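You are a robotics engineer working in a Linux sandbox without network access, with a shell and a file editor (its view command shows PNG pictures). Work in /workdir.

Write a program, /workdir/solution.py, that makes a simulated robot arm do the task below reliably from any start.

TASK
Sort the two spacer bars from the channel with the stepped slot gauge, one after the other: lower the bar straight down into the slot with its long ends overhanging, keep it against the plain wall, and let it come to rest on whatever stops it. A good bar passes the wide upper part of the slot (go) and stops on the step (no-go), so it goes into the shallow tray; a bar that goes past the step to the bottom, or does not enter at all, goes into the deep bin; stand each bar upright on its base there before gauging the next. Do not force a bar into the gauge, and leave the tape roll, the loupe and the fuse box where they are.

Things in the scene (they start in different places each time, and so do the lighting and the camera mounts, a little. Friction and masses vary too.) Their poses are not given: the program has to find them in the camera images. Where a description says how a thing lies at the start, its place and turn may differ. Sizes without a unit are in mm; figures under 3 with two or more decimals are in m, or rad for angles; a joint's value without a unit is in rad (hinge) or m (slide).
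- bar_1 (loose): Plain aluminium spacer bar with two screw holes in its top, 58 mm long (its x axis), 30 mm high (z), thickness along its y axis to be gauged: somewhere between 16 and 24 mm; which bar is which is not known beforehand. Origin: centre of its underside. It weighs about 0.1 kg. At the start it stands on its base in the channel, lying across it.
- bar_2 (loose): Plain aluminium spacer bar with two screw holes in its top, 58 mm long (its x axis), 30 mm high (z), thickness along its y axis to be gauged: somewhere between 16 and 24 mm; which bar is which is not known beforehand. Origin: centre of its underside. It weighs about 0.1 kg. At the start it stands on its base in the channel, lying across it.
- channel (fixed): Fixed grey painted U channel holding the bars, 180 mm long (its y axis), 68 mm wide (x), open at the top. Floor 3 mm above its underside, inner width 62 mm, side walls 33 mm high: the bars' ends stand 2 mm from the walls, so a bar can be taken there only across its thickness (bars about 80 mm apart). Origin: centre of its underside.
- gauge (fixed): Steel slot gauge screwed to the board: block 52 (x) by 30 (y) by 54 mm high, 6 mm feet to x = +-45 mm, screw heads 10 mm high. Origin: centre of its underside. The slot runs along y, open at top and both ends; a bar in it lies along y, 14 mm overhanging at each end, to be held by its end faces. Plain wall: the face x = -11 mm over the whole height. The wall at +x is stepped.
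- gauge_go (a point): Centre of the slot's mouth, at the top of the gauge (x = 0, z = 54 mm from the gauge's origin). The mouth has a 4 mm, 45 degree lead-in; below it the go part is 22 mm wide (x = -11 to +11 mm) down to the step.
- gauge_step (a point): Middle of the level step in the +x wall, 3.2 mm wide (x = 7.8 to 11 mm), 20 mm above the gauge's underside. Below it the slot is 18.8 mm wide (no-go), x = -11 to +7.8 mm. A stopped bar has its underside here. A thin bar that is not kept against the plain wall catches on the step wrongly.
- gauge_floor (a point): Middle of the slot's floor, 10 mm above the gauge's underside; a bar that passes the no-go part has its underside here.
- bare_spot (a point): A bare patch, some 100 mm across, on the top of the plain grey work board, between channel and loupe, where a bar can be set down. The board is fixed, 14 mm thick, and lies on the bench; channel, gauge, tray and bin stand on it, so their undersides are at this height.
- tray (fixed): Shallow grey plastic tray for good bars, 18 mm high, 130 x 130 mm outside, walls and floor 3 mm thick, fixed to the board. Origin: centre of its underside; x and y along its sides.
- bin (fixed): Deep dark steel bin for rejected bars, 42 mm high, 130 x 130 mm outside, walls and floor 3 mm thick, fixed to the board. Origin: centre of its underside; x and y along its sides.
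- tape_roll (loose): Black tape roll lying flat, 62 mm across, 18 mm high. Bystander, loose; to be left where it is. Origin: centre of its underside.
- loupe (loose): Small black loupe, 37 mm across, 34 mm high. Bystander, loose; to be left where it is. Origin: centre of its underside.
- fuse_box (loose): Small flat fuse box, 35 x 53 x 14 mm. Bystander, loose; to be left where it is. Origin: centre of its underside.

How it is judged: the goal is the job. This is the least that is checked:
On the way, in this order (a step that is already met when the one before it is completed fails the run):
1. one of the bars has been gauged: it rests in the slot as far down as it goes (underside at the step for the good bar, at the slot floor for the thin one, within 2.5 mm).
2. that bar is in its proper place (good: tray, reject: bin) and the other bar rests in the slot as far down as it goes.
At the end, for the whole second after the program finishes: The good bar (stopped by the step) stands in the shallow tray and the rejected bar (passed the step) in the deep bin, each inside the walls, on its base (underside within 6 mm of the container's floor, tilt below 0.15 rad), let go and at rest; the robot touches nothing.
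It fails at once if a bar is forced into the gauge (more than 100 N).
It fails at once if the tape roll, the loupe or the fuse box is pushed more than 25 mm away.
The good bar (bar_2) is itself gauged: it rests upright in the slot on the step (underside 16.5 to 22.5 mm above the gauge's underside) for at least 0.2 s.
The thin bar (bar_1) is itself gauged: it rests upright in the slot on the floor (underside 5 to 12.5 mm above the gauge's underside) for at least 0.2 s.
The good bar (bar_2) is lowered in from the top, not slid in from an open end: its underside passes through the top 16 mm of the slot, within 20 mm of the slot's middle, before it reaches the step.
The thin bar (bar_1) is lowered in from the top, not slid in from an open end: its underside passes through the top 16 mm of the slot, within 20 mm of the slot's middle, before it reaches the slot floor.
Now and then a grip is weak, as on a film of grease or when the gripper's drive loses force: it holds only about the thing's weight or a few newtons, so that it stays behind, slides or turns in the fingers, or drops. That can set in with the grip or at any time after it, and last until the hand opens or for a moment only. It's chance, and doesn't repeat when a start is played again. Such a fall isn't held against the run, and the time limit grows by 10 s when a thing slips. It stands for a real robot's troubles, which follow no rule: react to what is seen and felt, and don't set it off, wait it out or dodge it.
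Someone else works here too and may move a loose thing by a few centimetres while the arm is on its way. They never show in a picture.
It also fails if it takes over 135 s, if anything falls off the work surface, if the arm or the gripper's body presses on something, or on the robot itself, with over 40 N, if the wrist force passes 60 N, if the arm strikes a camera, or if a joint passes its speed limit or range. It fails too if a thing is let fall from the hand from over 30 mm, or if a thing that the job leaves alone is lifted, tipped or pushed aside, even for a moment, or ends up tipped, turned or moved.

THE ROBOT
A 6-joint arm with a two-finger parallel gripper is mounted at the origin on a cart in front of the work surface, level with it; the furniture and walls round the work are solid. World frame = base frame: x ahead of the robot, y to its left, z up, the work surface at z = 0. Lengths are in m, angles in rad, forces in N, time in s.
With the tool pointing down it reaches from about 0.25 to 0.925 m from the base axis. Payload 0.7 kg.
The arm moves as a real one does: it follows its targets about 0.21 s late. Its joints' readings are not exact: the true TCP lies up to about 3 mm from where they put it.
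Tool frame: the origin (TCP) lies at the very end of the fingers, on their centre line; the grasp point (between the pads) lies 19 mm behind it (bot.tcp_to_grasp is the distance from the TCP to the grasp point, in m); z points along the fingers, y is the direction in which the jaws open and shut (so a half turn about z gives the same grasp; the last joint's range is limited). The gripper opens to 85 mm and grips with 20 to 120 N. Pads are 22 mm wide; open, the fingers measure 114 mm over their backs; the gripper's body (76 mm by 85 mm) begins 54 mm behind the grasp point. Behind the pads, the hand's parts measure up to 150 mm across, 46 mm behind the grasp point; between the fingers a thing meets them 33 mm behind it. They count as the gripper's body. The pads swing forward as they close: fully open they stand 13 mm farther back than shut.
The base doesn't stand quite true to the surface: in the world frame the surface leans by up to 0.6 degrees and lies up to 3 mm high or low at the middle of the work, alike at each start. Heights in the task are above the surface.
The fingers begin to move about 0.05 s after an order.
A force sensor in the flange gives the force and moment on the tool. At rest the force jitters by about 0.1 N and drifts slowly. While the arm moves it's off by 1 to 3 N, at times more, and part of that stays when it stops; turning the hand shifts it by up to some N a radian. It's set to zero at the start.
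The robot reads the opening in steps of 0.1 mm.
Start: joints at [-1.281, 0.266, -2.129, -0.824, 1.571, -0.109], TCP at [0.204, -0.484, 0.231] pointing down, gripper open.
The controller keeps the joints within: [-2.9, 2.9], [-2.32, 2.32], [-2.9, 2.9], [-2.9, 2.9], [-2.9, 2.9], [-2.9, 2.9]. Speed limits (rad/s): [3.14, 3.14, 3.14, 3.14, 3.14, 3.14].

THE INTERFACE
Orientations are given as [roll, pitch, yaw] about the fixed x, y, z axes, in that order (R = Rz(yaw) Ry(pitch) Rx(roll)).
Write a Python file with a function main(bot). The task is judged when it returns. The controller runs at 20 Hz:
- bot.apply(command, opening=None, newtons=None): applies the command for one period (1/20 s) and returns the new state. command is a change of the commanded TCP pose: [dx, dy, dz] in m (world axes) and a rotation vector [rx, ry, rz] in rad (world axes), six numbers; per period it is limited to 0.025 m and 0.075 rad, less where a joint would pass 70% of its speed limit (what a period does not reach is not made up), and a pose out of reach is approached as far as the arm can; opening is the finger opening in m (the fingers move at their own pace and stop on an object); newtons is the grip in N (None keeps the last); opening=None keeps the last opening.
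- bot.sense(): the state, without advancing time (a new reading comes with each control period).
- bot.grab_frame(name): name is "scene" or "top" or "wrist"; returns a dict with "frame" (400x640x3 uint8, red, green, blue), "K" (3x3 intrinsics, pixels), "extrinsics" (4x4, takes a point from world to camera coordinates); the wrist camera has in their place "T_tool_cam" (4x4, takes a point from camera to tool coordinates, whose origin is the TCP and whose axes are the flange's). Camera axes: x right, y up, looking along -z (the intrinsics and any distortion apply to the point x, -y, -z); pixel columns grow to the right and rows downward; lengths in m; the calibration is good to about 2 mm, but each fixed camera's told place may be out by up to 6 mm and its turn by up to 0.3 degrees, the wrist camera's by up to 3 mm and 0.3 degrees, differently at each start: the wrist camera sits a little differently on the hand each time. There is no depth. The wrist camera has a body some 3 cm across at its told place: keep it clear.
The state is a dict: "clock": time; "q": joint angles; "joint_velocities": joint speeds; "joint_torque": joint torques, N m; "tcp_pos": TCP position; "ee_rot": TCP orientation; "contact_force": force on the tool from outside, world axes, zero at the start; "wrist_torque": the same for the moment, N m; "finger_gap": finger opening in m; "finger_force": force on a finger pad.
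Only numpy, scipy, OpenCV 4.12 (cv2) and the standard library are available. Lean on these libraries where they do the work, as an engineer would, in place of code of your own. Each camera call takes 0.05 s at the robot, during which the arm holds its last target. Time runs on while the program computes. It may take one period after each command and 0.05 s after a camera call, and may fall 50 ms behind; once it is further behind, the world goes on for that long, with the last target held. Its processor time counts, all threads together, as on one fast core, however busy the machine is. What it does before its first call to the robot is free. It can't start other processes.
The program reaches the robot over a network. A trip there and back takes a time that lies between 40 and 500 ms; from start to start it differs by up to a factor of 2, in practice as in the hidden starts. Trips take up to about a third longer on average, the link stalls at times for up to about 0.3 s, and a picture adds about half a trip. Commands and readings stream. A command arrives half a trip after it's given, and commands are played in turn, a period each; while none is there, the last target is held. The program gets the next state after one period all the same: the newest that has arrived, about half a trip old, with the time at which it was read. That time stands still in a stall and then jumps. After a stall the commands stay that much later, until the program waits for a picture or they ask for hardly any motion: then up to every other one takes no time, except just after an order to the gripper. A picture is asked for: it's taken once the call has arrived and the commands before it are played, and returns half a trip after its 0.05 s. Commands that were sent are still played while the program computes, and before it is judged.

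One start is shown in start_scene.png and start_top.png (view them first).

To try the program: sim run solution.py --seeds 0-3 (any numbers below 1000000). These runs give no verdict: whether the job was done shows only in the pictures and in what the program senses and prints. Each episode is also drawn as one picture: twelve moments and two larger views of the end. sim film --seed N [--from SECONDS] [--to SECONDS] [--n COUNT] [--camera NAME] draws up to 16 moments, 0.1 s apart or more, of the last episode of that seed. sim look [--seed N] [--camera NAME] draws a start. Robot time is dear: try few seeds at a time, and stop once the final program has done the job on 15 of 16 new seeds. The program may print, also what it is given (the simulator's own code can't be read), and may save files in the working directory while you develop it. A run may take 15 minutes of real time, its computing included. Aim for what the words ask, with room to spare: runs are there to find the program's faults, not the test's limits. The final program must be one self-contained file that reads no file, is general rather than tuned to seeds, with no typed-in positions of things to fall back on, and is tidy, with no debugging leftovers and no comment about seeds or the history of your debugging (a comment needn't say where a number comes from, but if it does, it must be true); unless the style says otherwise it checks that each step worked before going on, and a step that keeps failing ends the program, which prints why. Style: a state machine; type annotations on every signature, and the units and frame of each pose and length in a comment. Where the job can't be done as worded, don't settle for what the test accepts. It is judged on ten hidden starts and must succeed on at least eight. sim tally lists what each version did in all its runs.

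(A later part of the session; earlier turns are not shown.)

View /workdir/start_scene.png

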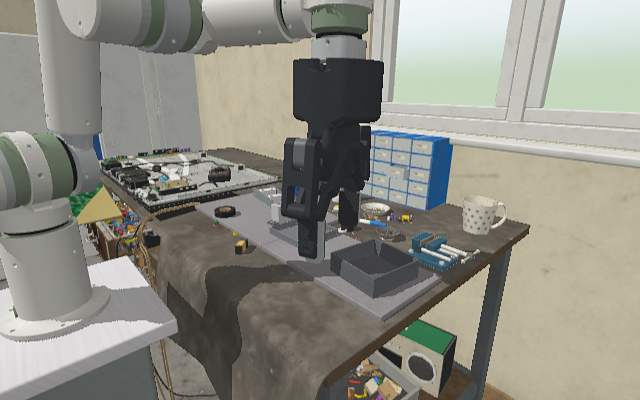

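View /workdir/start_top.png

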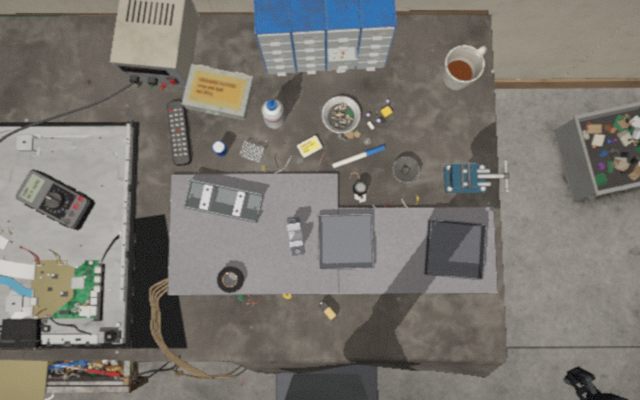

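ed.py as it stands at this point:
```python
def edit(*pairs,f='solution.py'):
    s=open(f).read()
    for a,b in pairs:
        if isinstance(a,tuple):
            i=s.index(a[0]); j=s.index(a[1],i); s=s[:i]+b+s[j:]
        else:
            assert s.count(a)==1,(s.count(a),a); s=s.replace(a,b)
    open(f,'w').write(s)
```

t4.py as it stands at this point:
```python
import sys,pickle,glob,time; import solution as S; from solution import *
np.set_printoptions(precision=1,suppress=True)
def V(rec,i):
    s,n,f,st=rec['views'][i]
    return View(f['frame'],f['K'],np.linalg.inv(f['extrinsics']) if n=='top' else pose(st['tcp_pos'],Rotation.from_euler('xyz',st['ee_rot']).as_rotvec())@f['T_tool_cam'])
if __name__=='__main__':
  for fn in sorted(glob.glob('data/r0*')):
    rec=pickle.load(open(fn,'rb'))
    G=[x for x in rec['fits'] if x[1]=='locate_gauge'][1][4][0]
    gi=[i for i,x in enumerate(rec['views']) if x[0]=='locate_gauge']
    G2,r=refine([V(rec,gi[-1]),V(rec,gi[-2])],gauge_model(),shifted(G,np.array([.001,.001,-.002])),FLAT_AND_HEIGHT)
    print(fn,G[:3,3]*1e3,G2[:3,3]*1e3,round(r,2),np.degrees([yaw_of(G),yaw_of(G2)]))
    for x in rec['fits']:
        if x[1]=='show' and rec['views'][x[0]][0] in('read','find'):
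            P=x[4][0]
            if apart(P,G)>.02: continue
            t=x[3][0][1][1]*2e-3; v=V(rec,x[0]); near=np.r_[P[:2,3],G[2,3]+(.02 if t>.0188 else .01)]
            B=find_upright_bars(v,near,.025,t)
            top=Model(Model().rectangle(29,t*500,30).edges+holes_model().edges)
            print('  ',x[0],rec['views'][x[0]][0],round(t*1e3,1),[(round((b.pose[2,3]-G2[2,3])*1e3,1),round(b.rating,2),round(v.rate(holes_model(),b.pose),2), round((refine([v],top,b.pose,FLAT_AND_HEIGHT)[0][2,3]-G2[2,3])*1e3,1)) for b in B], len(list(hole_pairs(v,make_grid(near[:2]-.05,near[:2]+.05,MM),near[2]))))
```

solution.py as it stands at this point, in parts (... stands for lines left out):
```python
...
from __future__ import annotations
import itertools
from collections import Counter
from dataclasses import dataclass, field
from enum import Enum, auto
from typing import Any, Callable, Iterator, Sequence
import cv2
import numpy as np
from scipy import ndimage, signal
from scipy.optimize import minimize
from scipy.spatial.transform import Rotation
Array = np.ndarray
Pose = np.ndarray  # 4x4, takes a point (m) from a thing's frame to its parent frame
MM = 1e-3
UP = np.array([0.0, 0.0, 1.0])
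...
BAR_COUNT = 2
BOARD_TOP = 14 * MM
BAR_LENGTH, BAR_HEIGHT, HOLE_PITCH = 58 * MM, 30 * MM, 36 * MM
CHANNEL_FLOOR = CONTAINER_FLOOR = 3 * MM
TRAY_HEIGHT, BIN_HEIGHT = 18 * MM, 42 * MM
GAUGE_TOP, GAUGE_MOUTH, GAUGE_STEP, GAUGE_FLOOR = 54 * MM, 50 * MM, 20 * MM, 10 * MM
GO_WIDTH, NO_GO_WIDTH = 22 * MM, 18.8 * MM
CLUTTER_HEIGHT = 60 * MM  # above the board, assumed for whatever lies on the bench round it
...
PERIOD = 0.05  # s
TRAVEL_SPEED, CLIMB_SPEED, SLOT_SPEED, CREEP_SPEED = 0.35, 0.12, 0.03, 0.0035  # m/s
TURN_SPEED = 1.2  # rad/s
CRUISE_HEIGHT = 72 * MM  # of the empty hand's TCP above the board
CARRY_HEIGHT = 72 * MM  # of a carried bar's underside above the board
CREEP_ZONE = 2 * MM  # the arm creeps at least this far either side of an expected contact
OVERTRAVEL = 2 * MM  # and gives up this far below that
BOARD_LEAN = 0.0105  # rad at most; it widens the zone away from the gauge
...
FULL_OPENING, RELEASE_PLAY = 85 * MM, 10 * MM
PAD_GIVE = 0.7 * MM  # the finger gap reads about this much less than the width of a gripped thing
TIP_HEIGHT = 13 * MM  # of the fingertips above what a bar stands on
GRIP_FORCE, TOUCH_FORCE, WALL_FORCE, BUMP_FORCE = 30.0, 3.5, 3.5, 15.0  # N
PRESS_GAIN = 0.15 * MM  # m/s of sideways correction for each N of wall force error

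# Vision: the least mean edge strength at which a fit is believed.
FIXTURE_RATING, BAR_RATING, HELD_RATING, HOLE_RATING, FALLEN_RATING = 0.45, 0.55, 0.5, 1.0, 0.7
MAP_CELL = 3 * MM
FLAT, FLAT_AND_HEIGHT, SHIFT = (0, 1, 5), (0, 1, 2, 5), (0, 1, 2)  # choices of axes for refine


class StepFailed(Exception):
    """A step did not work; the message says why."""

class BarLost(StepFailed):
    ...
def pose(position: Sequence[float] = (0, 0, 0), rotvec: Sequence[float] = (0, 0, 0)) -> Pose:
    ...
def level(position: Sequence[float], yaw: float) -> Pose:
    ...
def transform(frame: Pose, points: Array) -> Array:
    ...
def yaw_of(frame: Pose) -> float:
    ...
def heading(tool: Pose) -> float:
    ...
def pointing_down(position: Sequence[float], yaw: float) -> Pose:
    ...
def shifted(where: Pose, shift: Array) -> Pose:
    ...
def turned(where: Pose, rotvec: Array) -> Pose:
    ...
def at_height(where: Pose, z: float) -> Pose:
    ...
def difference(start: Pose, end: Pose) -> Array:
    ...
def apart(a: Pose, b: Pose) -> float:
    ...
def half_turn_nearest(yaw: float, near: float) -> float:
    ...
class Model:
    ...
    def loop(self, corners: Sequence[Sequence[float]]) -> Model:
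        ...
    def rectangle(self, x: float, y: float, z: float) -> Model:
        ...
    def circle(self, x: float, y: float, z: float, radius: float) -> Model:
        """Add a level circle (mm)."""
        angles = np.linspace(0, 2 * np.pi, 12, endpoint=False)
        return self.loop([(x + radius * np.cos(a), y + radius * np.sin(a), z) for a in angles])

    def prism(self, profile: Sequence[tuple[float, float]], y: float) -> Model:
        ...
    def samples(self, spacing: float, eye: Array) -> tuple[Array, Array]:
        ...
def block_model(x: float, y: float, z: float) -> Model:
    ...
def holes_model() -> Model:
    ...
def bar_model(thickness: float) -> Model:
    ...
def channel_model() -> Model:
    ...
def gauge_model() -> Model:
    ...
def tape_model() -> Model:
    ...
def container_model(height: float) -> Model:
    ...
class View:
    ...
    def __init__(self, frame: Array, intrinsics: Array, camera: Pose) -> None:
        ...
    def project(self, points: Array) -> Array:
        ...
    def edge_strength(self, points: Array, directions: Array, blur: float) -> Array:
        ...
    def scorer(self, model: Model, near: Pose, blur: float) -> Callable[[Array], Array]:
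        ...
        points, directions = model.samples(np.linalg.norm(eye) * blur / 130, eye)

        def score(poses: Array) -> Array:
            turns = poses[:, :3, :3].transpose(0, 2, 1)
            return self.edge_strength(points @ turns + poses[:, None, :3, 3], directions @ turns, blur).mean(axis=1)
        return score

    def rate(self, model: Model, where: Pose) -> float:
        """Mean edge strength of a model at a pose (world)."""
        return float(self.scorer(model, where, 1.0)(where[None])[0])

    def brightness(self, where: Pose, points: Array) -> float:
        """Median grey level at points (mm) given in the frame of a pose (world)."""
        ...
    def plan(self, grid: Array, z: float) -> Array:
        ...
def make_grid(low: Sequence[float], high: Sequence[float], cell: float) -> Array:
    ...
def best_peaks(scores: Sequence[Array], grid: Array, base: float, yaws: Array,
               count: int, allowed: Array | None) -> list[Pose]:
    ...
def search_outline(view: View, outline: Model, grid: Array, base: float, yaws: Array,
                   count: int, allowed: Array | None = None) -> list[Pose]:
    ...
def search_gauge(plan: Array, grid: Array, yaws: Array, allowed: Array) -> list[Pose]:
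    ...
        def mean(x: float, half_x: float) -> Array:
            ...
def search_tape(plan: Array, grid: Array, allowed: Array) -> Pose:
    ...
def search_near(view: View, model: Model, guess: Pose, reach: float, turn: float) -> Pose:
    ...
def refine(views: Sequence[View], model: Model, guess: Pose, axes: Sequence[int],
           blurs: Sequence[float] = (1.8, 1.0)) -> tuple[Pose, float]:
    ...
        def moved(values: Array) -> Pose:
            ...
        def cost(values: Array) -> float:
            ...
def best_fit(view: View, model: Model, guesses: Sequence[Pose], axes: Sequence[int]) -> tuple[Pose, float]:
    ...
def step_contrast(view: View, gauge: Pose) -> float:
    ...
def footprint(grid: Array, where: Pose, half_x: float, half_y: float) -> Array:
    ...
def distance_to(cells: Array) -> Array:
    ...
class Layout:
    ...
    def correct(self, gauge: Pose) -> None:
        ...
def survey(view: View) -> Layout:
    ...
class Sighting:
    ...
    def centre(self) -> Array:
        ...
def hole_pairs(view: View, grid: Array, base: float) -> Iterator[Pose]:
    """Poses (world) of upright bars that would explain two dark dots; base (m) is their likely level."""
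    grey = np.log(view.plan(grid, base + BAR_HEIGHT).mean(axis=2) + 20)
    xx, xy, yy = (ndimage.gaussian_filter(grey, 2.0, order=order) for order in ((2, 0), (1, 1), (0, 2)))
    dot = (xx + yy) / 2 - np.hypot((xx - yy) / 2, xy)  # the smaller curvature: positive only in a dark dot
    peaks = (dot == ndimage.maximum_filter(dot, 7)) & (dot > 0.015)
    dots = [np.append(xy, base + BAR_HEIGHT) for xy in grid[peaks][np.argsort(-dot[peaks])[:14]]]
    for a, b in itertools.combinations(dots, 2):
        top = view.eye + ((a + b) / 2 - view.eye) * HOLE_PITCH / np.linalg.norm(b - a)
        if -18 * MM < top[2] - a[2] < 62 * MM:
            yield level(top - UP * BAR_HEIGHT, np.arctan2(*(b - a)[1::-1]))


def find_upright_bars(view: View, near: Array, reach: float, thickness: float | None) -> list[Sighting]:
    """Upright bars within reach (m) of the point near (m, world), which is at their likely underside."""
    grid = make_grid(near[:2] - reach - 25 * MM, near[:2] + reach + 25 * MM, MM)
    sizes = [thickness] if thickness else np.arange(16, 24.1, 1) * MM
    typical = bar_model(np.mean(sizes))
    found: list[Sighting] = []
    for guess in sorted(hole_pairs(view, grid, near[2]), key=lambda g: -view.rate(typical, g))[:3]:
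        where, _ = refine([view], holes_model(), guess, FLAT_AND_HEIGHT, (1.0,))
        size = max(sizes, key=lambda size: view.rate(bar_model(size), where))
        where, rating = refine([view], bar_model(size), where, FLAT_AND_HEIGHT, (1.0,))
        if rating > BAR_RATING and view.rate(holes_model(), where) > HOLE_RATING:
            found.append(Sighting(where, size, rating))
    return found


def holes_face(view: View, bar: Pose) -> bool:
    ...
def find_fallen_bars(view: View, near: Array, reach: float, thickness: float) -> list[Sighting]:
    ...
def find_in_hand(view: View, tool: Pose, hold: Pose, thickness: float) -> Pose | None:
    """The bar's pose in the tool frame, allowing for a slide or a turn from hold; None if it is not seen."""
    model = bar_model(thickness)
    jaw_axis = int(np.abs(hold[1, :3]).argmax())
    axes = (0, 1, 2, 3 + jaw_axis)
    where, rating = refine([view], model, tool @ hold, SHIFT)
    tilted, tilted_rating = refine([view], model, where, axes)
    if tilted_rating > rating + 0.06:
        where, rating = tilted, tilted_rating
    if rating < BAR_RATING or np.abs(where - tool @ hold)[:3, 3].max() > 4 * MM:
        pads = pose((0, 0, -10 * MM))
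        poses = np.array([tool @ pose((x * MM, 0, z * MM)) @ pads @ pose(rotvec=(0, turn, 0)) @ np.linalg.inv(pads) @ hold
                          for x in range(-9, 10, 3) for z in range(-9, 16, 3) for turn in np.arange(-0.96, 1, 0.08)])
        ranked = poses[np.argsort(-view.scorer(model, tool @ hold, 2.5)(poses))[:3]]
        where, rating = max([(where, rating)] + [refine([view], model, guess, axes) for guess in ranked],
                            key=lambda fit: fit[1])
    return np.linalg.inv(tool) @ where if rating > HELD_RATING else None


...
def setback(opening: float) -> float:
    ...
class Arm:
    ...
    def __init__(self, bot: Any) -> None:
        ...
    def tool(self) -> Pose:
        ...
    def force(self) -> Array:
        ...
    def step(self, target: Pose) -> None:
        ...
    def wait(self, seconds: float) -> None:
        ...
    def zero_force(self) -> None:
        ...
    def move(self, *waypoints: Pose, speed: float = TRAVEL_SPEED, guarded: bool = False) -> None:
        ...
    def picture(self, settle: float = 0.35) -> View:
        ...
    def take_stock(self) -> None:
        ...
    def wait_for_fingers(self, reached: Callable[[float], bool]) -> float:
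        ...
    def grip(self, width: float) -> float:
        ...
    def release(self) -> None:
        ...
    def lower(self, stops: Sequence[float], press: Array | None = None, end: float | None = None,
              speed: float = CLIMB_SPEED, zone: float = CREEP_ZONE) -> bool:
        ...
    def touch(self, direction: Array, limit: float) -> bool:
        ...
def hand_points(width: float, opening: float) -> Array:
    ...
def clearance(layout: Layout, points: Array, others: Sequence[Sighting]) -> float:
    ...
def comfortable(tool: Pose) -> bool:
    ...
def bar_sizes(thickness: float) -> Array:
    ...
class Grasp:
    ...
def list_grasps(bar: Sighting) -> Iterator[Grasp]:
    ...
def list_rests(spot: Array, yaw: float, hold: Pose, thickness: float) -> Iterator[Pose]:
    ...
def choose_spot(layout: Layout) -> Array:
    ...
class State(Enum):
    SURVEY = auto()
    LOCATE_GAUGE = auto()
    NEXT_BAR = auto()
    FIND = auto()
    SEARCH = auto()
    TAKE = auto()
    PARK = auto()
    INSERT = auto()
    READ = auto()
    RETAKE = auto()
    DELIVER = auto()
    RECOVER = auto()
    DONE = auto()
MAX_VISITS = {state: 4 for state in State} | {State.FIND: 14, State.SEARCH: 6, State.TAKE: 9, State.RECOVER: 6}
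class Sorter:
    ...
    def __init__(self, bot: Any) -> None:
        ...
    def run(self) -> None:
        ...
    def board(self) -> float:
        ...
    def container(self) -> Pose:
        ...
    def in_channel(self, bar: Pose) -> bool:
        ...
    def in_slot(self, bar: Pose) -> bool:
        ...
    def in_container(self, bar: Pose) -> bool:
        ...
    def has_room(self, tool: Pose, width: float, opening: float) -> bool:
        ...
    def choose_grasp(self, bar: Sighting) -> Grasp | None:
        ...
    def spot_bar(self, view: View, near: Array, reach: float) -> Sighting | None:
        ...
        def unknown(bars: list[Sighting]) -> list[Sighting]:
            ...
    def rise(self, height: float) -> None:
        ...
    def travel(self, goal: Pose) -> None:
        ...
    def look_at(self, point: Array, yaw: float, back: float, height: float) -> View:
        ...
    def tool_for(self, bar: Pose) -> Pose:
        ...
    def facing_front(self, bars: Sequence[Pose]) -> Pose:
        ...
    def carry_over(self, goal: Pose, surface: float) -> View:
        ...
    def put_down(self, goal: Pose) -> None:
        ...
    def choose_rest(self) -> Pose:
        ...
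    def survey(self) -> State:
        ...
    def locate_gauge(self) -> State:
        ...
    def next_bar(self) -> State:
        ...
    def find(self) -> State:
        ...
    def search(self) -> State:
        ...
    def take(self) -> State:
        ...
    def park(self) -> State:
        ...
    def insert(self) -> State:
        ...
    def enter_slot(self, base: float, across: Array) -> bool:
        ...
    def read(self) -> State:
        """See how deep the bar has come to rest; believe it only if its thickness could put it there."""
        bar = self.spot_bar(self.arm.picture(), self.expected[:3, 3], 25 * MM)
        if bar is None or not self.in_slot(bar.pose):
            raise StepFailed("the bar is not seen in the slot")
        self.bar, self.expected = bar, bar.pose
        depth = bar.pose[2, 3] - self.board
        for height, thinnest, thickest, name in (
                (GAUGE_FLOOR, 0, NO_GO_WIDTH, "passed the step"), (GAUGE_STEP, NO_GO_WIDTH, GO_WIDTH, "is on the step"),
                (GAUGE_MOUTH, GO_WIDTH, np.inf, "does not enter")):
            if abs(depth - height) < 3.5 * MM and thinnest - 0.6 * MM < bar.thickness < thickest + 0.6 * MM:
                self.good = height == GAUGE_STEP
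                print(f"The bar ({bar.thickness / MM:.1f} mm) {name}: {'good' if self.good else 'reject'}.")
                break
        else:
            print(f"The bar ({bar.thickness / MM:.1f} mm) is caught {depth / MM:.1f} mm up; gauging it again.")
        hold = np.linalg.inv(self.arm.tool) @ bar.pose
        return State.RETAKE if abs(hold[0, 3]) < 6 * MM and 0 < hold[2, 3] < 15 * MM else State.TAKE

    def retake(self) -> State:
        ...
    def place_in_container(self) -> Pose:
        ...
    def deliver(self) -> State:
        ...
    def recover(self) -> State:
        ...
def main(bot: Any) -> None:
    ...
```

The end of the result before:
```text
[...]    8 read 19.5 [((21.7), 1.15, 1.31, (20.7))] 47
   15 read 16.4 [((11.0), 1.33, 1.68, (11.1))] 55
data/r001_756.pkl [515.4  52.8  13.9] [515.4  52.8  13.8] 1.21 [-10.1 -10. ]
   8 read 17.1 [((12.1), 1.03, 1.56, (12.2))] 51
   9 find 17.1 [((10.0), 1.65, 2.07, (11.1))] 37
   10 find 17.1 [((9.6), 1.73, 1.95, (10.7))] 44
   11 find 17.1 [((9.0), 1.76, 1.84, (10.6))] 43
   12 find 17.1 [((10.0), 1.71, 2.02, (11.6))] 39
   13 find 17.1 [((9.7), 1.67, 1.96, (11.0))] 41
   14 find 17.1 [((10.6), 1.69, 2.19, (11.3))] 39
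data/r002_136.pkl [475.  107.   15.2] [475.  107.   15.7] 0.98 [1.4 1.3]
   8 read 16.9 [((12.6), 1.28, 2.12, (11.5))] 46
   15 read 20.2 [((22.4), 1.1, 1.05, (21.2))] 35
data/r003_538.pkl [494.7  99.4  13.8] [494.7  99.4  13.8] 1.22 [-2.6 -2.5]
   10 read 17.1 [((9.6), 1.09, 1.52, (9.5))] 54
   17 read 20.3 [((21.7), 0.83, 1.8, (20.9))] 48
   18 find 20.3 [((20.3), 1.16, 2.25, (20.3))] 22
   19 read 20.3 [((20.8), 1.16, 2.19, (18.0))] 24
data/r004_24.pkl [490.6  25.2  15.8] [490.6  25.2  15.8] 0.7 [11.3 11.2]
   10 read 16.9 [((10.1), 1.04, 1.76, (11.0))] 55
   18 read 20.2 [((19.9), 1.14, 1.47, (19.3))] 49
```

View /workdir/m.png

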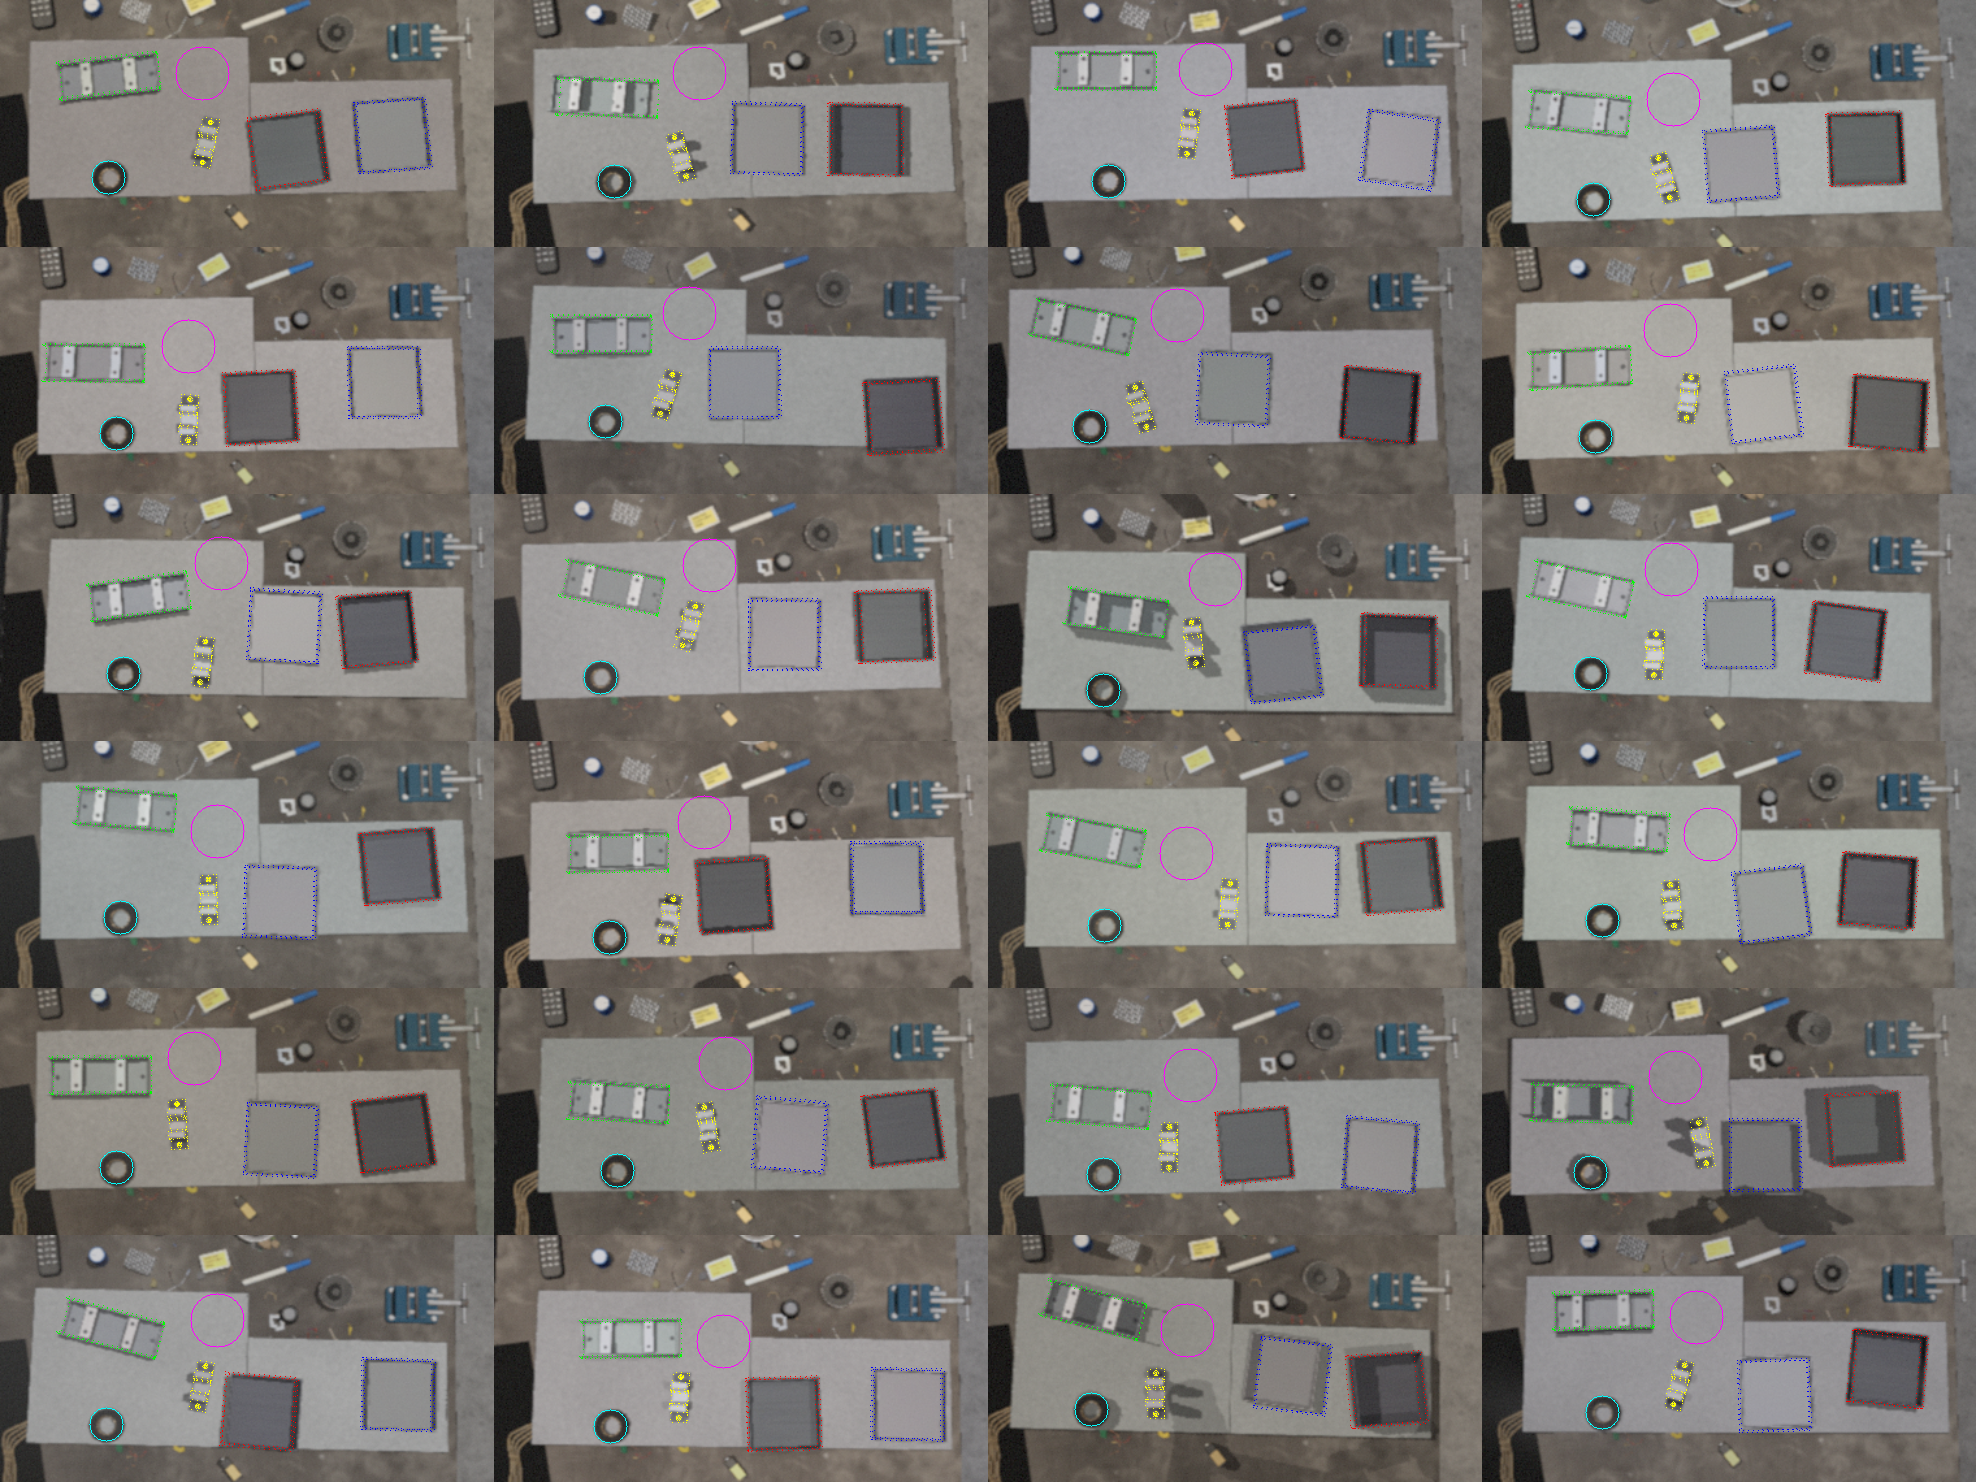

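```bash
cd /workdir; python3 - <<'E'
from ed import edit
edit(
(("    typical = bar_model(np.mean","    return found"),'''    holes, typical = holes_model(), bar_model(np.mean(sizes))
    guesses = sorted(hole_pairs(view, grid, near[2]), key=lambda guess: -view.rate(typical, guess, 1.8))
    found = []
    for guess in guesses[:4]:
        where, hole_rating = refine([view], holes, guess, FLAT_AND_HEIGHT, (1.0,))
        if hole_rating > HOLE_RATING:
            size = max(sizes, key=lambda size: view.rate(bar_model(size), where))
            where, rating = refine([view], bar_model(size), where, FLAT_AND_HEIGHT, (1.0,))
            if rating > BAR_RATING:
                found.append(Sighting(where, size, rating))
'''),
("    def rate(self, model: Model, where: Pose) -> float:","    def rate(self, model: Model, where: Pose, blur: float = 1.0) -> float:"),
("self.scorer(model, where, 1.0)(where[None])","self.scorer(model, where, blur)(where[None])"),
("np.linspace(0, 2 * np.pi, 12, endpoint=False)","np.linspace(0, 2 * np.pi, 20, endpoint=False)"),
("abs(depth - height) < 3.5 * MM","abs(depth - height) < 4 * MM"),
)
E
cat > t5.py <<'E'
from t4 import *
S.HOLE_RATING=0.0;S.BAR_RATING=0
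for fn in sorted(glob.glob('data/r0*'))[int(sys.argv[1]):]:
    rec=pickle.load(open(fn,'rb')); print(fn)
    for x in rec['fits']:
        if x[1]=='show' and rec['views'][x[0]][0] in('read','find'):
            P=x[4][0];t=x[3][0][1][1]*2e-3; v=V(rec,x[0]); t0=time.process_time()
            B=find_upright_bars(v,P[:3,3],.065,t)
            print('  ',x[0],rec['views'][x[0]][0],round(time.process_time()-t0,2),' '.join(f'[{apart(b.pose,P)*1e3:.0f} z{(b.pose-P)[2,3]*1e3:.0f} r{b.rating:.2f} h{v.rate(holes_model(),b.pose):.2f}]' for b in B))
E
OMP_NUM_THREADS=1 python3 t5.py 0
```

```text
data/r000_898.pkl
   4 find 0.11 [80 z-2 r1.06 h1.96] [0 z0 r1.42 h2.16] [72 z20 r0.45 h1.36] [22 z0 r0.36 h1.58]
   6 find 0.09 [0 z0 r1.71 h2.45] [33 z33 r0.18 h1.32] [61 z-2 r0.10 h0.58] [47 z57 r0.09 h0.45]
   8 read 0.11 [0 z0 r1.16 h1.38] [31 z14 r0.15 h1.21] [41 z52 r0.18 h0.45] [16 z33 r0.10 h0.91]
   10 find 0.09 [0 z-0 r1.74 h2.52] [8 z42 r0.30 h1.35] [27 z29 r0.25 h1.37] [25 z48 r0.12 h1.26]
   11 find 0.1 [0 z1 r1.48 h2.42] [12 z23 r0.37 h1.84] [21 z-12 r0.30 h1.59] [10 z25 r0.28 h1.37]
   13 find 0.09 [0 z0 r1.70 h2.40] [37 z-10 r0.26 h1.41] [33 z31 r0.15 h1.34] [59 z14 r0.16 h0.64]
   15 read 0.12 [0 z-1 r1.36 h1.93] [14 z27 r0.35 h0.27] [16 z43 r0.25 h0.79] [16 z32 r0.30 h0.16]
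   17 find 0.08 [0 z-0 r1.81 h2.71] [13 z53 r0.30 h1.29] [75 z34 r0.07 h0.23]
data/r001_756.pkl
   4 find 0.11 [79 z1 r1.27 h2.30] [0 z-0 r1.65 h2.51] [58 z41 r0.51 h0.99] [26 z17 r0.44 h1.94]
   6 find 0.09 [1 z2 r1.81 h2.38] [18 z41 r0.43 h1.55] [43 z59 r0.24 h1.33] [26 z26 r0.20 h1.51]
   8 read 0.12 [0 z0 r1.07 h1.73] [18 z-16 r0.31 h1.04] [19 z23 r0.26 h1.10] [26 z32 r0.23 h0.78]
   9 find 0.1 [0 z1 r1.69 h2.28] [18 z36 r0.45 h1.60] [13 z26 r0.40 h1.58] [8 z5 r0.53 h1.59]
   10 find 0.11 [0 z2 r1.76 h2.35] [10 z-13 r0.57 h1.55] [16 z35 r0.43 h1.54] [13 z26 r0.41 h1.62]
   11 find 0.1 [1 z3 r1.78 h2.40] [10 z-10 r0.58 h1.54] [13 z27 r0.40 h1.64] [17 z37 r0.43 h1.60]
   12 find 0.1 [0 z1 r1.74 h2.21] [13 z27 r0.39 h1.57] [17 z36 r0.43 h1.60] [20 z25 r0.29 h1.53]
   13 find 0.1 [0 z-1 r1.70 h2.27] [17 z34 r0.42 h1.58] [13 z23 r0.41 h1.57] [20 z23 r0.26 h1.56]
   14 find 0.1 [0 z0 r1.73 h2.23] [12 z-18 r0.56 h1.57] [13 z25 r0.44 h1.60] [7 z4 r0.52 h1.68]
data/r002_136.pkl
   4 find 0.11 [79 z1 r1.21 h2.41] [0 z-0 r1.56 h2.39] [30 z9 r0.41 h1.36] [82 z11 r0.52 h1.22]
   6 find 0.11 [0 z-0 r1.46 h2.38] [37 z22 r0.41 h1.23] [36 z1 r0.49 h1.14] [17 z50 r0.26 h1.20]
   8 read 0.14 [0 z0 r1.34 h2.21] [19 z35 r0.39 h0.10] [33 z-8 r0.26 h1.41] [22 z30 r0.23 h0.98]
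   10 find 0.1 [0 z-0 r2.42 h2.95] [36 z-12 r0.66 h1.66] [7 z-5 r0.48 h1.25] [22 z52 r0.33 h1.43]
   11 find 0.1 [0 z-0 r1.62 h2.18] [6 z26 r0.35 h1.35] [9 z16 r0.30 h1.24] [23 z47 r0.23 h1.19]
   13 find 0.1 [0 z-0 r1.43 h2.33] [36 z12 r0.38 h1.34] [36 z26 r0.27 h1.14] [18 z54 r0.28 h1.17]
   15 read 0.14 [0 z0 r1.11 h1.18] [35 z-11 r0.25 h1.40] [24 z21 r0.20 h0.88] [27 z38 r0.14 h0.82]
   17 find 0.09 [0 z-0 r1.60 h2.40] [36 z-1 r0.54 h1.60] [103 z-17 r0.20 h0.51] [79 z19 r0.11 h0.35]
data/r003_538.pkl
   5 find 0.1 [78 z0 r1.28 h2.58] [0 z-0 r1.29 h2.43] [41 z-2 r0.48 h0.40] [41 z50 r0.45 h1.10]
   6 find 0.1 [2 z-4 r1.27 h1.92] [79 z-1 r1.00 h2.54] [25 z14 r0.36 h1.70] [61 z41 r0.44 h1.13]
   8 find 0.12 [1 z-1 r1.31 h2.01] [5 z34 r0.36 h1.13] [74 z34 r0.24 h0.23] [82 z-2 r0.22 h0.44]
   10 read 0.14 [0 z0 r1.13 h1.73] [14 z29 r0.28 h0.26] [17 z30 r0.42 h0.19] [16 z29 r0.14 h0.95]
   12 find 0.1 [0 z0 r1.80 h2.20] [18 z53 r0.46 h0.15] [64 z38 r0.25 h0.33] [89 z16 r0.02 h0.03]
   13 find 0.09 [0 z-0 r1.34 h2.37] [6 z21 r0.56 h1.43] [13 z5 r0.34 h1.49] [25 z27 r0.24 h1.23]
   15 find 0.11 [0 z-0 r1.34 h2.04] [3 z26 r0.33 h1.11] [74 z9 r0.13 h0.35] [16 z62 r0.09 h0.63]
   17 read 0.14 [20 z4 r0.25 h0.79] [45 z9 r0.18 h0.61] [25 z-12 r0.16 h0.94] [15 z5 r0.08 h0.65]
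   18 find 0.09 [0 z-0 r1.23 h2.22] [12 z16 r0.35 h1.49] [6 z-0 r0.45 h1.02] [30 z66 r0.17 h0.45]
   19 read 0.09 [1 z3 r1.24 h2.20] [5 z3 r0.47 h0.83] [12 z20 r0.36 h1.47] [96 z14 r0.23 h0.27]
   21 find 0.1 [0 z0 r1.55 h2.16] [17 z50 r0.30 h1.19] [73 z31 r0.39 h0.24] [46 z21 r0.22 h0.38]
data/r004_24.pkl
   4 find 0.1 [0 z-0 r1.68 h2.51] [84 z1 r1.02 h2.19] [6 z-13 r0.32 h1.51] [67 z37 r0.34 h0.35]
   5 find 0.11 [0 z-0 r1.63 h2.48] [83 z3 r1.04 h1.93] [6 z-18 r0.36 h1.51] [63 z19 r0.25 h1.10]
   7 find 0.09 [0 z1 r1.57 h2.31] [19 z51 r0.34 h1.20] [36 z27 r0.21 h1.52] [67 z41 r0.14 h0.38]
   10 read 0.13 [1 z1 r1.10 h2.12] [10 z-6 r0.38 h1.43] [23 z55 r0.40 h-0.05] [26 z15 r0.20 h1.22]
   12 find 0.09 [0 z-0 r1.89 h2.46] [11 z41 r0.29 h1.14] [32 z35 r0.19 h1.19]
   13 find 0.09 [0 z-0 r1.63 h2.32] [26 z-3 r0.66 h1.24] [6 z-12 r0.31 h1.55] [13 z10 r0.26 h1.55]
   14 find 0.09 [0 z0 r1.75 h2.66] [7 z-8 r0.31 h1.55] [13 z11 r0.27 h1.74] [69 z38 r0.37 h0.29]
   16 find 0.09 [0 z0 r1.54 h2.61] [37 z27 r0.32 h1.51] [66 z52 r0.26 h0.54] [109 z-12 r0.20 h0.48]
   18 read 0.12 [0 z0 r1.16 h1.54] [31 z15 r0.20 h1.51] [49 z4 r0.22 h0.45] [15 z38 r0.10 h0.53]
   20 find 0.1 [0 z0 r1.58 h2.40] [32 z33 r0.23 h1.12] [65 z39 r0.24 h0.18] [50 z56 r0.13 h0.36]
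```

```bash
cd /workdir; cat > t6.py <<'E'
from t4 import *
np.set_printoptions(precision=2,suppress=True,linewidth=200)
for fn in sorted(glob.glob('data/r0*')):
    rec=pickle.load(open(fn,'rb')); print(fn)
    for x in rec['fits']:
        if x[1]=='show' and rec['views'][x[0]][0] in('read','find') and x[0]%2:
            P=x[4][0]; v=V(rec,x[0]); near=P[:3,3]; base=near[2] if P[2,2]>0 else near[2]-.03
            grid=make_grid(near[:2]-.09,near[:2]+.09,MM)
            grey = np.log(v.plan(grid, base + BAR_HEIGHT).mean(axis=2) + 20)
            sm=cv2.GaussianBlur(grey,(0,0),1.0)
            k=np.zeros((13,13),np.uint8); cv2.circle(k,(6,6),5,1,1)
            dot=cv2.erode(sm,k)-sm
            peaks = (dot == ndimage.maximum_filter(dot, 7))
            print('  ',x[0],np.sort(dot[peaks])[::-1][:9])
E
python3 t6.py
```

```text
data/r000_898.pkl
   11 [0.97 0.8  0.18 0.16 0.11 0.09 0.08 0.06 0.06]
   13 [0.97 0.79 0.08 0.07 0.06 0.05 0.05 0.05 0.05]
   15 [0.99 0.79 0.18 0.11 0.1  0.08 0.08 0.07 0.06]
   17 [1.07 0.92 0.35 0.06 0.04 0.04 0.04 0.04 0.03]
data/r001_756.pkl
   9 [1.08 1.07 0.19 0.16 0.13 0.13 0.08 0.06 0.06]
   11 [1.01 0.98 0.19 0.16 0.12 0.07 0.06 0.05 0.05]
   13 [1.11 1.05 0.24 0.16 0.15 0.07 0.06 0.05 0.05]
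data/r002_136.pkl
   11 [1.13 1.12 0.24 0.12 0.09 0.07 0.07 0.07 0.07]
   13 [1.18 1.13 0.08 0.06 0.06 0.06 0.06 0.05 0.05]
   15 [1.12 1.02 0.18 0.15 0.12 0.11 0.11 0.11 0.1 ]
   17 [1.14 1.07 0.16 0.13 0.1  0.1  0.09 0.06 0.05]
data/r003_538.pkl
   5 [1.15 1.11 1.06 0.99 0.24 0.2  0.17 0.15 0.13]
   13 [1.05 0.79 0.3  0.21 0.17 0.08 0.07 0.06 0.05]
   15 [1.08 1.07 0.33 0.28 0.1  0.09 0.08 0.07 0.06]
   17 [1.   0.87 0.23 0.18 0.12 0.11 0.1  0.09 0.09]
   19 [1.04 1.   0.19 0.19 0.15 0.14 0.07 0.06 0.06]
   21 [1.11 0.83 0.12 0.09 0.05 0.05 0.05 0.04 0.04]
data/r004_24.pkl
   5 [1.   0.95 0.95 0.72 0.38 0.08 0.07 0.06 0.04]
   7 [0.91 0.57 0.26 0.14 0.13 0.06 0.05 0.05 0.04]
   13 [1.   0.61 0.18 0.08 0.07 0.07 0.06 0.06 0.04]
```

```bash
cd /workdir; python3 - <<'E'
from ed import edit
edit(
(("    xx, xy, yy =","    for a, b in itertools.combinations"),'''    grey = cv2.GaussianBlur(grey, (0, 0), 1.0)
    ring = cv2.circle(np.zeros((13, 13), np.uint8), (6, 6), 5, 1)
    contrast = cv2.erode(grey, ring) - grey  # high only where it is darker than everywhere on a ring round it
    labels, count = ndimage.label(contrast > 0.25)
    dots = [np.append(grid[labels == label].mean(axis=0), base + BAR_HEIGHT) for label in range(1, count + 1)
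            if contrast[labels == label].max() > HOLE_CONTRAST]
'''),
(("        where, hole_rating =","    return found"),'''        where, _ = refine([view], holes, guess, FLAT_AND_HEIGHT)
        size = max(sizes, key=lambda size: view.rate(bar_model(size), where))
        where, rating = refine([view], bar_model(size), where, FLAT_AND_HEIGHT, (1.0,))
        if rating > BAR_RATING:
            found.append(Sighting(where, size, rating))
'''),
("FIXTURE_RATING, BAR_RATING, HELD_RATING, HOLE_RATING, FALLEN_RATING = 0.45, 0.55, 0.5, 1.0, 0.7\n","FIXTURE_RATING, BAR_RATING, HELD_RATING, FALLEN_RATING = 0.45, 0.6, 0.5, 0.7\nHOLE_CONTRAST = 0.42  # least log ratio of the grey levels round and in a screw hole\n"),
("    if rating < BAR_RATING or np.abs","    if rating < 1.5 * HELD_RATING or np.abs"),
)
E
OMP_NUM_THREADS=1 python3 t5.py 0 | awk '{printf "%s | ",$0}'; echo;  cat solution.py devtail.py > dev.py; sim run dev.py --seeds 21,2,9,14
```

```text
data/r000_898.pkl |    4 find 0.08 [80 z-2 r1.06 h1.84] [0 z-0 r1.42 h2.28] |    6 find 0.05 [0 z0 r1.71 h2.45] |    8 read 0.04 [0 z-0 r1.16 h1.35] |    10 find 0.04 [0 z-0 r1.74 h2.51] |    11 find 0.05 [0 z1 r1.48 h2.42] |    13 find 0.04 [0 z0 r1.69 h2.42] |    15 read 0.04 [1 z-1 r1.36 h1.87] |    17 find 0.04 [0 z-0 r1.81 h2.72] | data/r001_756.pkl |    4 find 0.06 [0 z0 r1.65 h2.52] [78 z2 r1.27 h2.16] |    6 find 0.04 [1 z2 r1.81 h2.34] |    8 read 0.03 [0 z0 r1.07 h1.72] |    9 find 0.04 [0 z1 r1.68 h2.24] |    10 find 0.04 [1 z2 r1.76 h2.43] |    11 find 0.04 [1 z2 r1.78 h2.31] |    12 find 0.04 [0 z1 r1.74 h2.20] |    13 find 0.04 [0 z-1 r1.70 h2.29] |    14 find 0.03 [0 z0 r1.73 h2.23] | data/r002_136.pkl |    4 find 0.07 [0 z-0 r1.56 h2.40] [79 z1 r1.21 h2.40] |    6 find 0.04 [0 z-1 r1.46 h2.37] |    8 read 0.03 [0 z0 r1.34 h2.20] |    10 find 0.04 [0 z-0 r2.42 h2.97] |    11 find 0.04 [0 z0 r1.62 h2.21] |    13 find 0.03 [0 z-0 r1.43 h2.35] |    15 read 0.03 [0 z0 r1.11 h1.17] |    17 find 0.04 [0 z-0 r1.60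 h2.41] | data/r003_538.pkl |    5 find 0.07 [79 z-0 r1.28 h2.58] [0 z-0 r1.29 h2.40] |    6 find 0.06 [2 z-4 r1.28 h1.95] [78 z-1 r1.00 h2.54] |    8 find 0.04 [1 z-1 r1.31 h1.98] |    10 read 0.04 [0 z0 r1.13 h1.75] |    12 find 0.04 [0 z-0 r1.81 h2.20] |    13 find 0.04 [0 z0 r1.34 h2.34] |    15 find 0.04 [0 z-0 r1.35 h1.95] |    17 read 0.0  |    18 find 0.04 [0 z0 r1.23 h2.22] |    19 read 0.04 [1 z3 r1.24 h2.19] |    21 find 0.04 [0 z0 r1.55 h2.18] | data/r004_24.pkl |    4 find 0.06 [0 z-0 r1.68 h2.49] [84 z2 r1.02 h2.08] |    5 find 0.07 [0 z-0 r1.63 h2.48] [83 z3 r1.04 h1.94] |    7 find 0.04 [0 z1 r1.57 h2.32] |    10 read 0.04 [1 z1 r1.10 h2.12] |    12 find 0.04 [0 z-0 r1.89 h2.46] |    13 find 0.03 [0 z-0 r1.64 h2.32] |    14 find 0.04 [0 z0 r1.75 h2.64] |    16 find 0.04 [0 z-0 r1.54 h2.60] |    18 read 0.04 [0 z0 r1.16 h1.51] |    20 find 0.04 [0 z0 r1.58 h2.40] | 
seed 21: ran (90.31 s, 2.62 s of it while the program computed)
  peaks (forces smoothed over 0.04 s; joint_speed as a share of its limit): {'wrist_N': 19.62, 'joint_speed': 0.44}
  printed:
    The bar (17.1 mm) passed the step: reject.
    INSERT failed: the bar slipped out of the fingers.
    The bar (20.3 mm) is on the step: good.
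    Both bars are gauged and sorted.
    survey@0.0 locate_gauge@1.4 [1.36 [516.2  54.   14. ] -10.2] [1.23 [515.6  52.9  14.1] -10.0] [1.38 [516.   53.9  15.6] -10.1] (step 0.59) (step 2.17) next_bar@8.9
    find@8.9 (bar 1.64 t17.0 d[-1.5  6.7  1.8] z4.8 up1) take@10.6 (gap 16.4 F34) park@12.6 (hand 1.20 d[-1.1 -0.6  2.7] 0.0) (low True [1.])
    find@19.6 (bar 1.80 t17.1 d[0.9 0.9 0.5] z0.5 up1) take@22.9 (gap 57.2 F35)
    insert@25.1 (hand 1.51 d[-0.8 -0.8  6.6] -1.4) (low False [-9.5]) (wall True 1.8) (low True [-9.1  0.9]) read@37.5 (bar 1.33 t17.1 d[ 1.9 -0.4  1.8] z12.7 up1) retake@38.5 (gap 57.1 F33)
    deliver@39.1 (hand 1.70 d[-0.7 -0.2  1.3] -0.0) [0.91 [472.  -53.4  14.1] -3.9] [1.08 [470.  -64.   14.1] -3.4] (low True [2.5])
    find@44.9 (bar 2.03 t17.1 d[ 1.2 -1.   3. ] z6.0 up1) next_bar@47.1
    find@47.1 (bar 1.64 t20.0 d[-0.1  0.3 -0.4] z3.8 up1) take@49.4 (gap 19.7 F33) park@51.5 (hand 1.25 d[-0.7 -0.6  1.6] -0.0) (low True [1.6])
    find@58.4 (bar 1.81 t20.4 d[ 0.4  3.  -0.2] z-0.2 up1) take@61.7 (gap 57.2 F36)
    insert@63.9 recover@64.8
    find@64.8 (bar 1.82 t20.4 d[ 0.4  0.4 -0.4] z-0.4 up1) take@66.1 (gap 57.2 F35)
    insert@68.2 (hand 1.55 d[ 0.1 -0.6 -0. ] -0.0) (low False [-9.4]) (wall True 1.1) (low True [ 1. 11.]) read@78.3 (bar 1.12 t20.4 d[ 1.1 -0.3  1.9] z22.9 up1) retake@79.3 (gap 57.4 F32)
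    deliver@79.9 (hand 1.45 d[-0.  -0.3  2.4] 2.2) [1.06 [ 509.5 -317.1   14.1] -1.1] [0.74 [ 509.2 -313.7   14.1] -0.9] (low True [3.8])
    find@86.6 (bar 1.98 t20.4 d[ 0.8 -1.8  4.5] z7.5 up1) next_bar@88.8 end 88.75
    data/r007_756.pkl
seed 2: ran (79.63 s, 2.42 s of it while the program computed)
  peaks (forces smoothed over 0.04 s; joint_speed as a share of its limit): {'wrist_N': 22.19, 'joint_speed': 0.38}
  printed:
    The bar (20.3 mm) is on the step: good.
    The bar (17.1 mm) passed the step: reject.
    Both bars are gauged and sorted.
    survey@0.0 locate_gauge@1.3 [1.32 [483.5 103.7  14. ] 15.5] [0.86 [480.7  97.4  11.8] 15.4] [1.32 [483.5 103.4  14.7] 15.7] (step 0.73) (step 1.66) next_bar@8.4
    find@8.4 (bar 1.47 t20.0 d[ 3.5 14.8  2.2] z5.2 up1) take@10.0 (gap 19.7 F32) park@11.9 (hand 1.29 d[-1.2 -0.1  1.4] 0.0) (low True [2.8])
    find@17.7 (bar 1.87 t20.4 d[-2.2 -5.4  2.7] z2.7 up1) take@21.0 (gap 57.2 F35)
    insert@23.1 (hand 1.47 d[-0.2 -0.4  1.7] 0.0) (low False [-9.5]) (wall True 0.1) (low True [ 2.1 12.1]) read@32.7 (bar 1.26 t20.4 d[ 0.9 -0.   0.5] z22.6 up1) retake@33.5 (gap 57.2 F32)
    deliver@34.1 (hand 1.46 d[ 0.4 -0.   0.6] 1.9) [0.86 [510.  -60.4  11.8] -2.8] [0.67 [509.3 -66.6  11.8] -2.8] (low True [4.1])
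    find@39.7 (bar 2.01 t20.4 d[ 2.  -1.1  4.4] z7.4 up1) next_bar@41.8
    find@41.8 (bar 1.39 t17.0 d[-1.2  1.5 -1.3] z4.1 up1) take@44.2 (gap 16.4 F34) park@46.1 (hand 1.27 d[-0.6 -0.1  0.8] -0.0) (low True [2.9])
    find@52.0 (bar 1.88 t17.1 d[-2.3 -5.   3.2] z3.2 up1) take@55.4 (gap 57.2 F35)
    insert@57.3 (hand 1.53 d[ 0.1 -0.3  2.1] -0.0) (low False [-9.7]) (wall True 0.3) (low True [-7.7  2.3]) read@68.4 (bar 1.19 t17.1 d[ 0.   0.1 -0.7] z11.6 up1) retake@69.3 (gap 57.2 F33)
    deliver@69.9 (hand 1.53 d[ 0.8  0.4 -1. ] -0.0) [0.67 [ 501.6 -241.8   11.8] -3.1] [1.07 [ 500.6 -244.7   11.8] -3.0] (low True [5.2])
    find@76.0 (bar 2.04 t17.1 d[ 0.9 -1.7  5.9] z8.9 up1) next_bar@78.1 end 78.1
    data/r005_893.pkl
seed 9: ran (96.44 s, 2.59 s of it while the program computed)
  peaks (forces smoothed over 0.04 s; joint_speed as a share of its limit): {'wrist_N': 17.45, 'joint_speed': 0.45}
  printed:
    PARK failed: the bar slipped out of the fingers.
    The bar (17.2 mm) passed the step: reject.
    INSERT failed: the bar slipped out of the fingers.
    The bar (20.3 mm) is on the step: good.
    Both bars are gauged and sorted.
    survey@0.0 locate_gauge@1.5 [1.15 [465.3  81.5  14. ] -7.0] [1.11 [464.7  77.7  16.3] -6.6] [1.19 [464.8  81.1  16.2] -6.9] (step 0.52) (step 1.46) next_bar@8.5
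    find@8.5 (bar 1.51 t17.0 d[-2.5  8.7  0.6] z3.6 up1) take@10.1 (gap 16.2 F34) park@12.0 recover@13.3
    find@13.3 (bar 1.50 t16.9 d[-4.4  0.3 -2.4] z-2.4 up1) take@14.9 (gap 16.5 F33) park@16.8 (hand 0.97 d[ 2.   0.5 -3.1] 0.0) (low True [-0.9])
    find@24.0 (bar 1.81 t17.2 d[-1.1  2.3 -0.5] z-0.5 up1) take@27.3 (gap 57.2 F35)
    insert@29.3 (hand 1.43 d[0.3 0.3 2. ] -0.0) (low False [-9.4]) (wall True 2.1) (low True [-11.3  -1.3]) read@41.7 (bar 1.26 t17.2 d[0.  0.  0.4] z9.1 up1) retake@42.5 (gap 57.2 F33)
    deliver@43.0 (hand 1.82 d[-0.4  0.3  0.7] -0.0) [0.86 [ 528.1 -248.7   16.3] 4.6] [1.25 [ 526.8 -242.5   16.3] 4.9] (low True [0.8])
    find@50.2 (bar 1.94 t17.2 d[ 0.8 -1.   2.6] z5.6 up1) next_bar@52.2
    find@52.2 (bar 1.57 t18.0 d[-0.4 -0.4 -0.5] z1.8 up1) take@54.8 (gap 19.7 F33) park@56.8 (hand 0.95 d[-2.   0.3  2.3] 0.0) (low True [-1.5])
    find@64.0 (bar 1.82 t20.4 d[-0.9  1.3 -0.1] z-0.1 up1) take@67.2 (gap 57.2 F35)
    insert@69.1 recover@70.0
    find@70.0 (bar 1.77 t20.4 d[ 0.   2.2 -0.1] z-0.1 up1) take@71.3 (gap 57.2 F35)
    insert@73.2 (hand 1.41 d[-0.4  0.3  2.4] -0.0) (low True [-1.4]) (low False [-9.3]) (wall True 1.1) (low True [-1.4  8.6]) read@85.2 (bar 1.02 t20.4 d[ 2.2 -0.4  3.1] z21.7 up1) retake@86.0 (gap 57.2 F32)
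    deliver@86.5 (hand 1.34 d[-0.8 -0.1  3.6] 2.8) [0.93 [548.6 -75.7  16.3] -3.3] [0.50 [548.4 -68.   16.3] -3.3] (low True [-0.1])
    find@92.8 (bar 1.88 t20.4 d[ 1.6 -1.8  1.3] z4.3 up1) next_bar@94.9 end 94.9083
    data/r008_389.pkl
seed 14: ran (87.1 s, 2.63 s of it while the program computed)
  peaks (forces smoothed over 0.04 s; joint_speed as a share of its limit): {'wrist_N': 18.85, 'joint_speed': 0.45}
  printed:
    The bar (17.1 mm) passed the step: reject.
    The bar (20.3 mm) is on the step: good.
    Both bars are gauged and sorted.
    survey@0.0 locate_gauge@1.5 [1.42 [472.1 121.4  14. ] -10.2] [1.04 [469.2 118.1  15.4] -10.1] [1.43 [471.8 121.2  15.7] -10.0] (step 0.85) (step 2.00) next_bar@8.9
    find@8.9 (bar 1.11 t16.0 d[ 5.2 -0.8  0.1] z3.1 up1) take@10.4 (gap 16.4 F33) park@12.3 (hand 1.24 d[-3.3 -0.   8. ] -2.8) (low True [-0.1])
    find@19.6 (bar 1.11 t17.1 d[-2.3  5.9  0.1] z0.1 up1) take@22.8 (gap 57.2 F34)
    insert@24.8 (hand 1.37 d[ 1.4 -0.   2.1] -0.0) (low False [-9.5]) (wall True 1.7) (low True [-11.  -1.]) read@37.5 (bar 1.02 t17.1 d[ 2.  -0.   1.7] z10.7 up1) retake@38.4 (gap 57.2 F33)
    deliver@39.0 (hand 1.32 d[-1.   0.3  1.2] -0.0) [0.72 [507.5 -10.4  15.4] 1.7] [0.90 [506.8  -4.1  15.4] 1.9] (low True [0.6])
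    find@45.2 (bar 1.65 t17.1 d[ 1.3 -0.4  1.3] z4.3 up1) next_bar@47.2
    find@47.2 (bar 1.14 t20.0 d[-0.6 -0.6 -1.1] z1.0 up1) take@49.3 (gap 19.7 F32) park@51.3 (hand 1.19 d[-0.9 -0.   0.5] -0.0) (low True [-2.7])
    find@58.9 (bar 1.08 t20.4 d[-1.7  4.7  0.3] z0.3 up1) take@62.3 (gap 57.2 F35)
    insert@64.3 (hand 1.32 d[ 0.7 -0.   1.5] 0.0) (low False [-9.7]) (wall True 1.2) (low True [-0.4  9.6]) read@74.5 (bar 0.98 t20.4 d[ 1.  -0.   1.6] z21.2 up1) retake@75.3 (gap 57.2 F32)
    deliver@75.9 (hand 1.41 d[-0.   0.   2.5] 2.4) [0.88 [ 528.5 -277.4   15.4] -1.4] [0.60 [ 542.8 -274.7   15.4] -0.7] (low True [2.2])
    find@83.3 (bar 1.20 t20.4 d[ 1.5 -1.2  2.5] z5.5 up1) next_bar@85.6 end 85.5583
    data/r006_25.pkl
seed 2 drawn, picture: /workdir/pics/film_11_2.png
seed 9 drawn, picture: /workdir/pics/film_11_9.png
seed 14 drawn, picture: /workdir/pics/film_11_14.png
seed 21 drawn, picture: /workdir/pics/film_11_21.png
4 run
```

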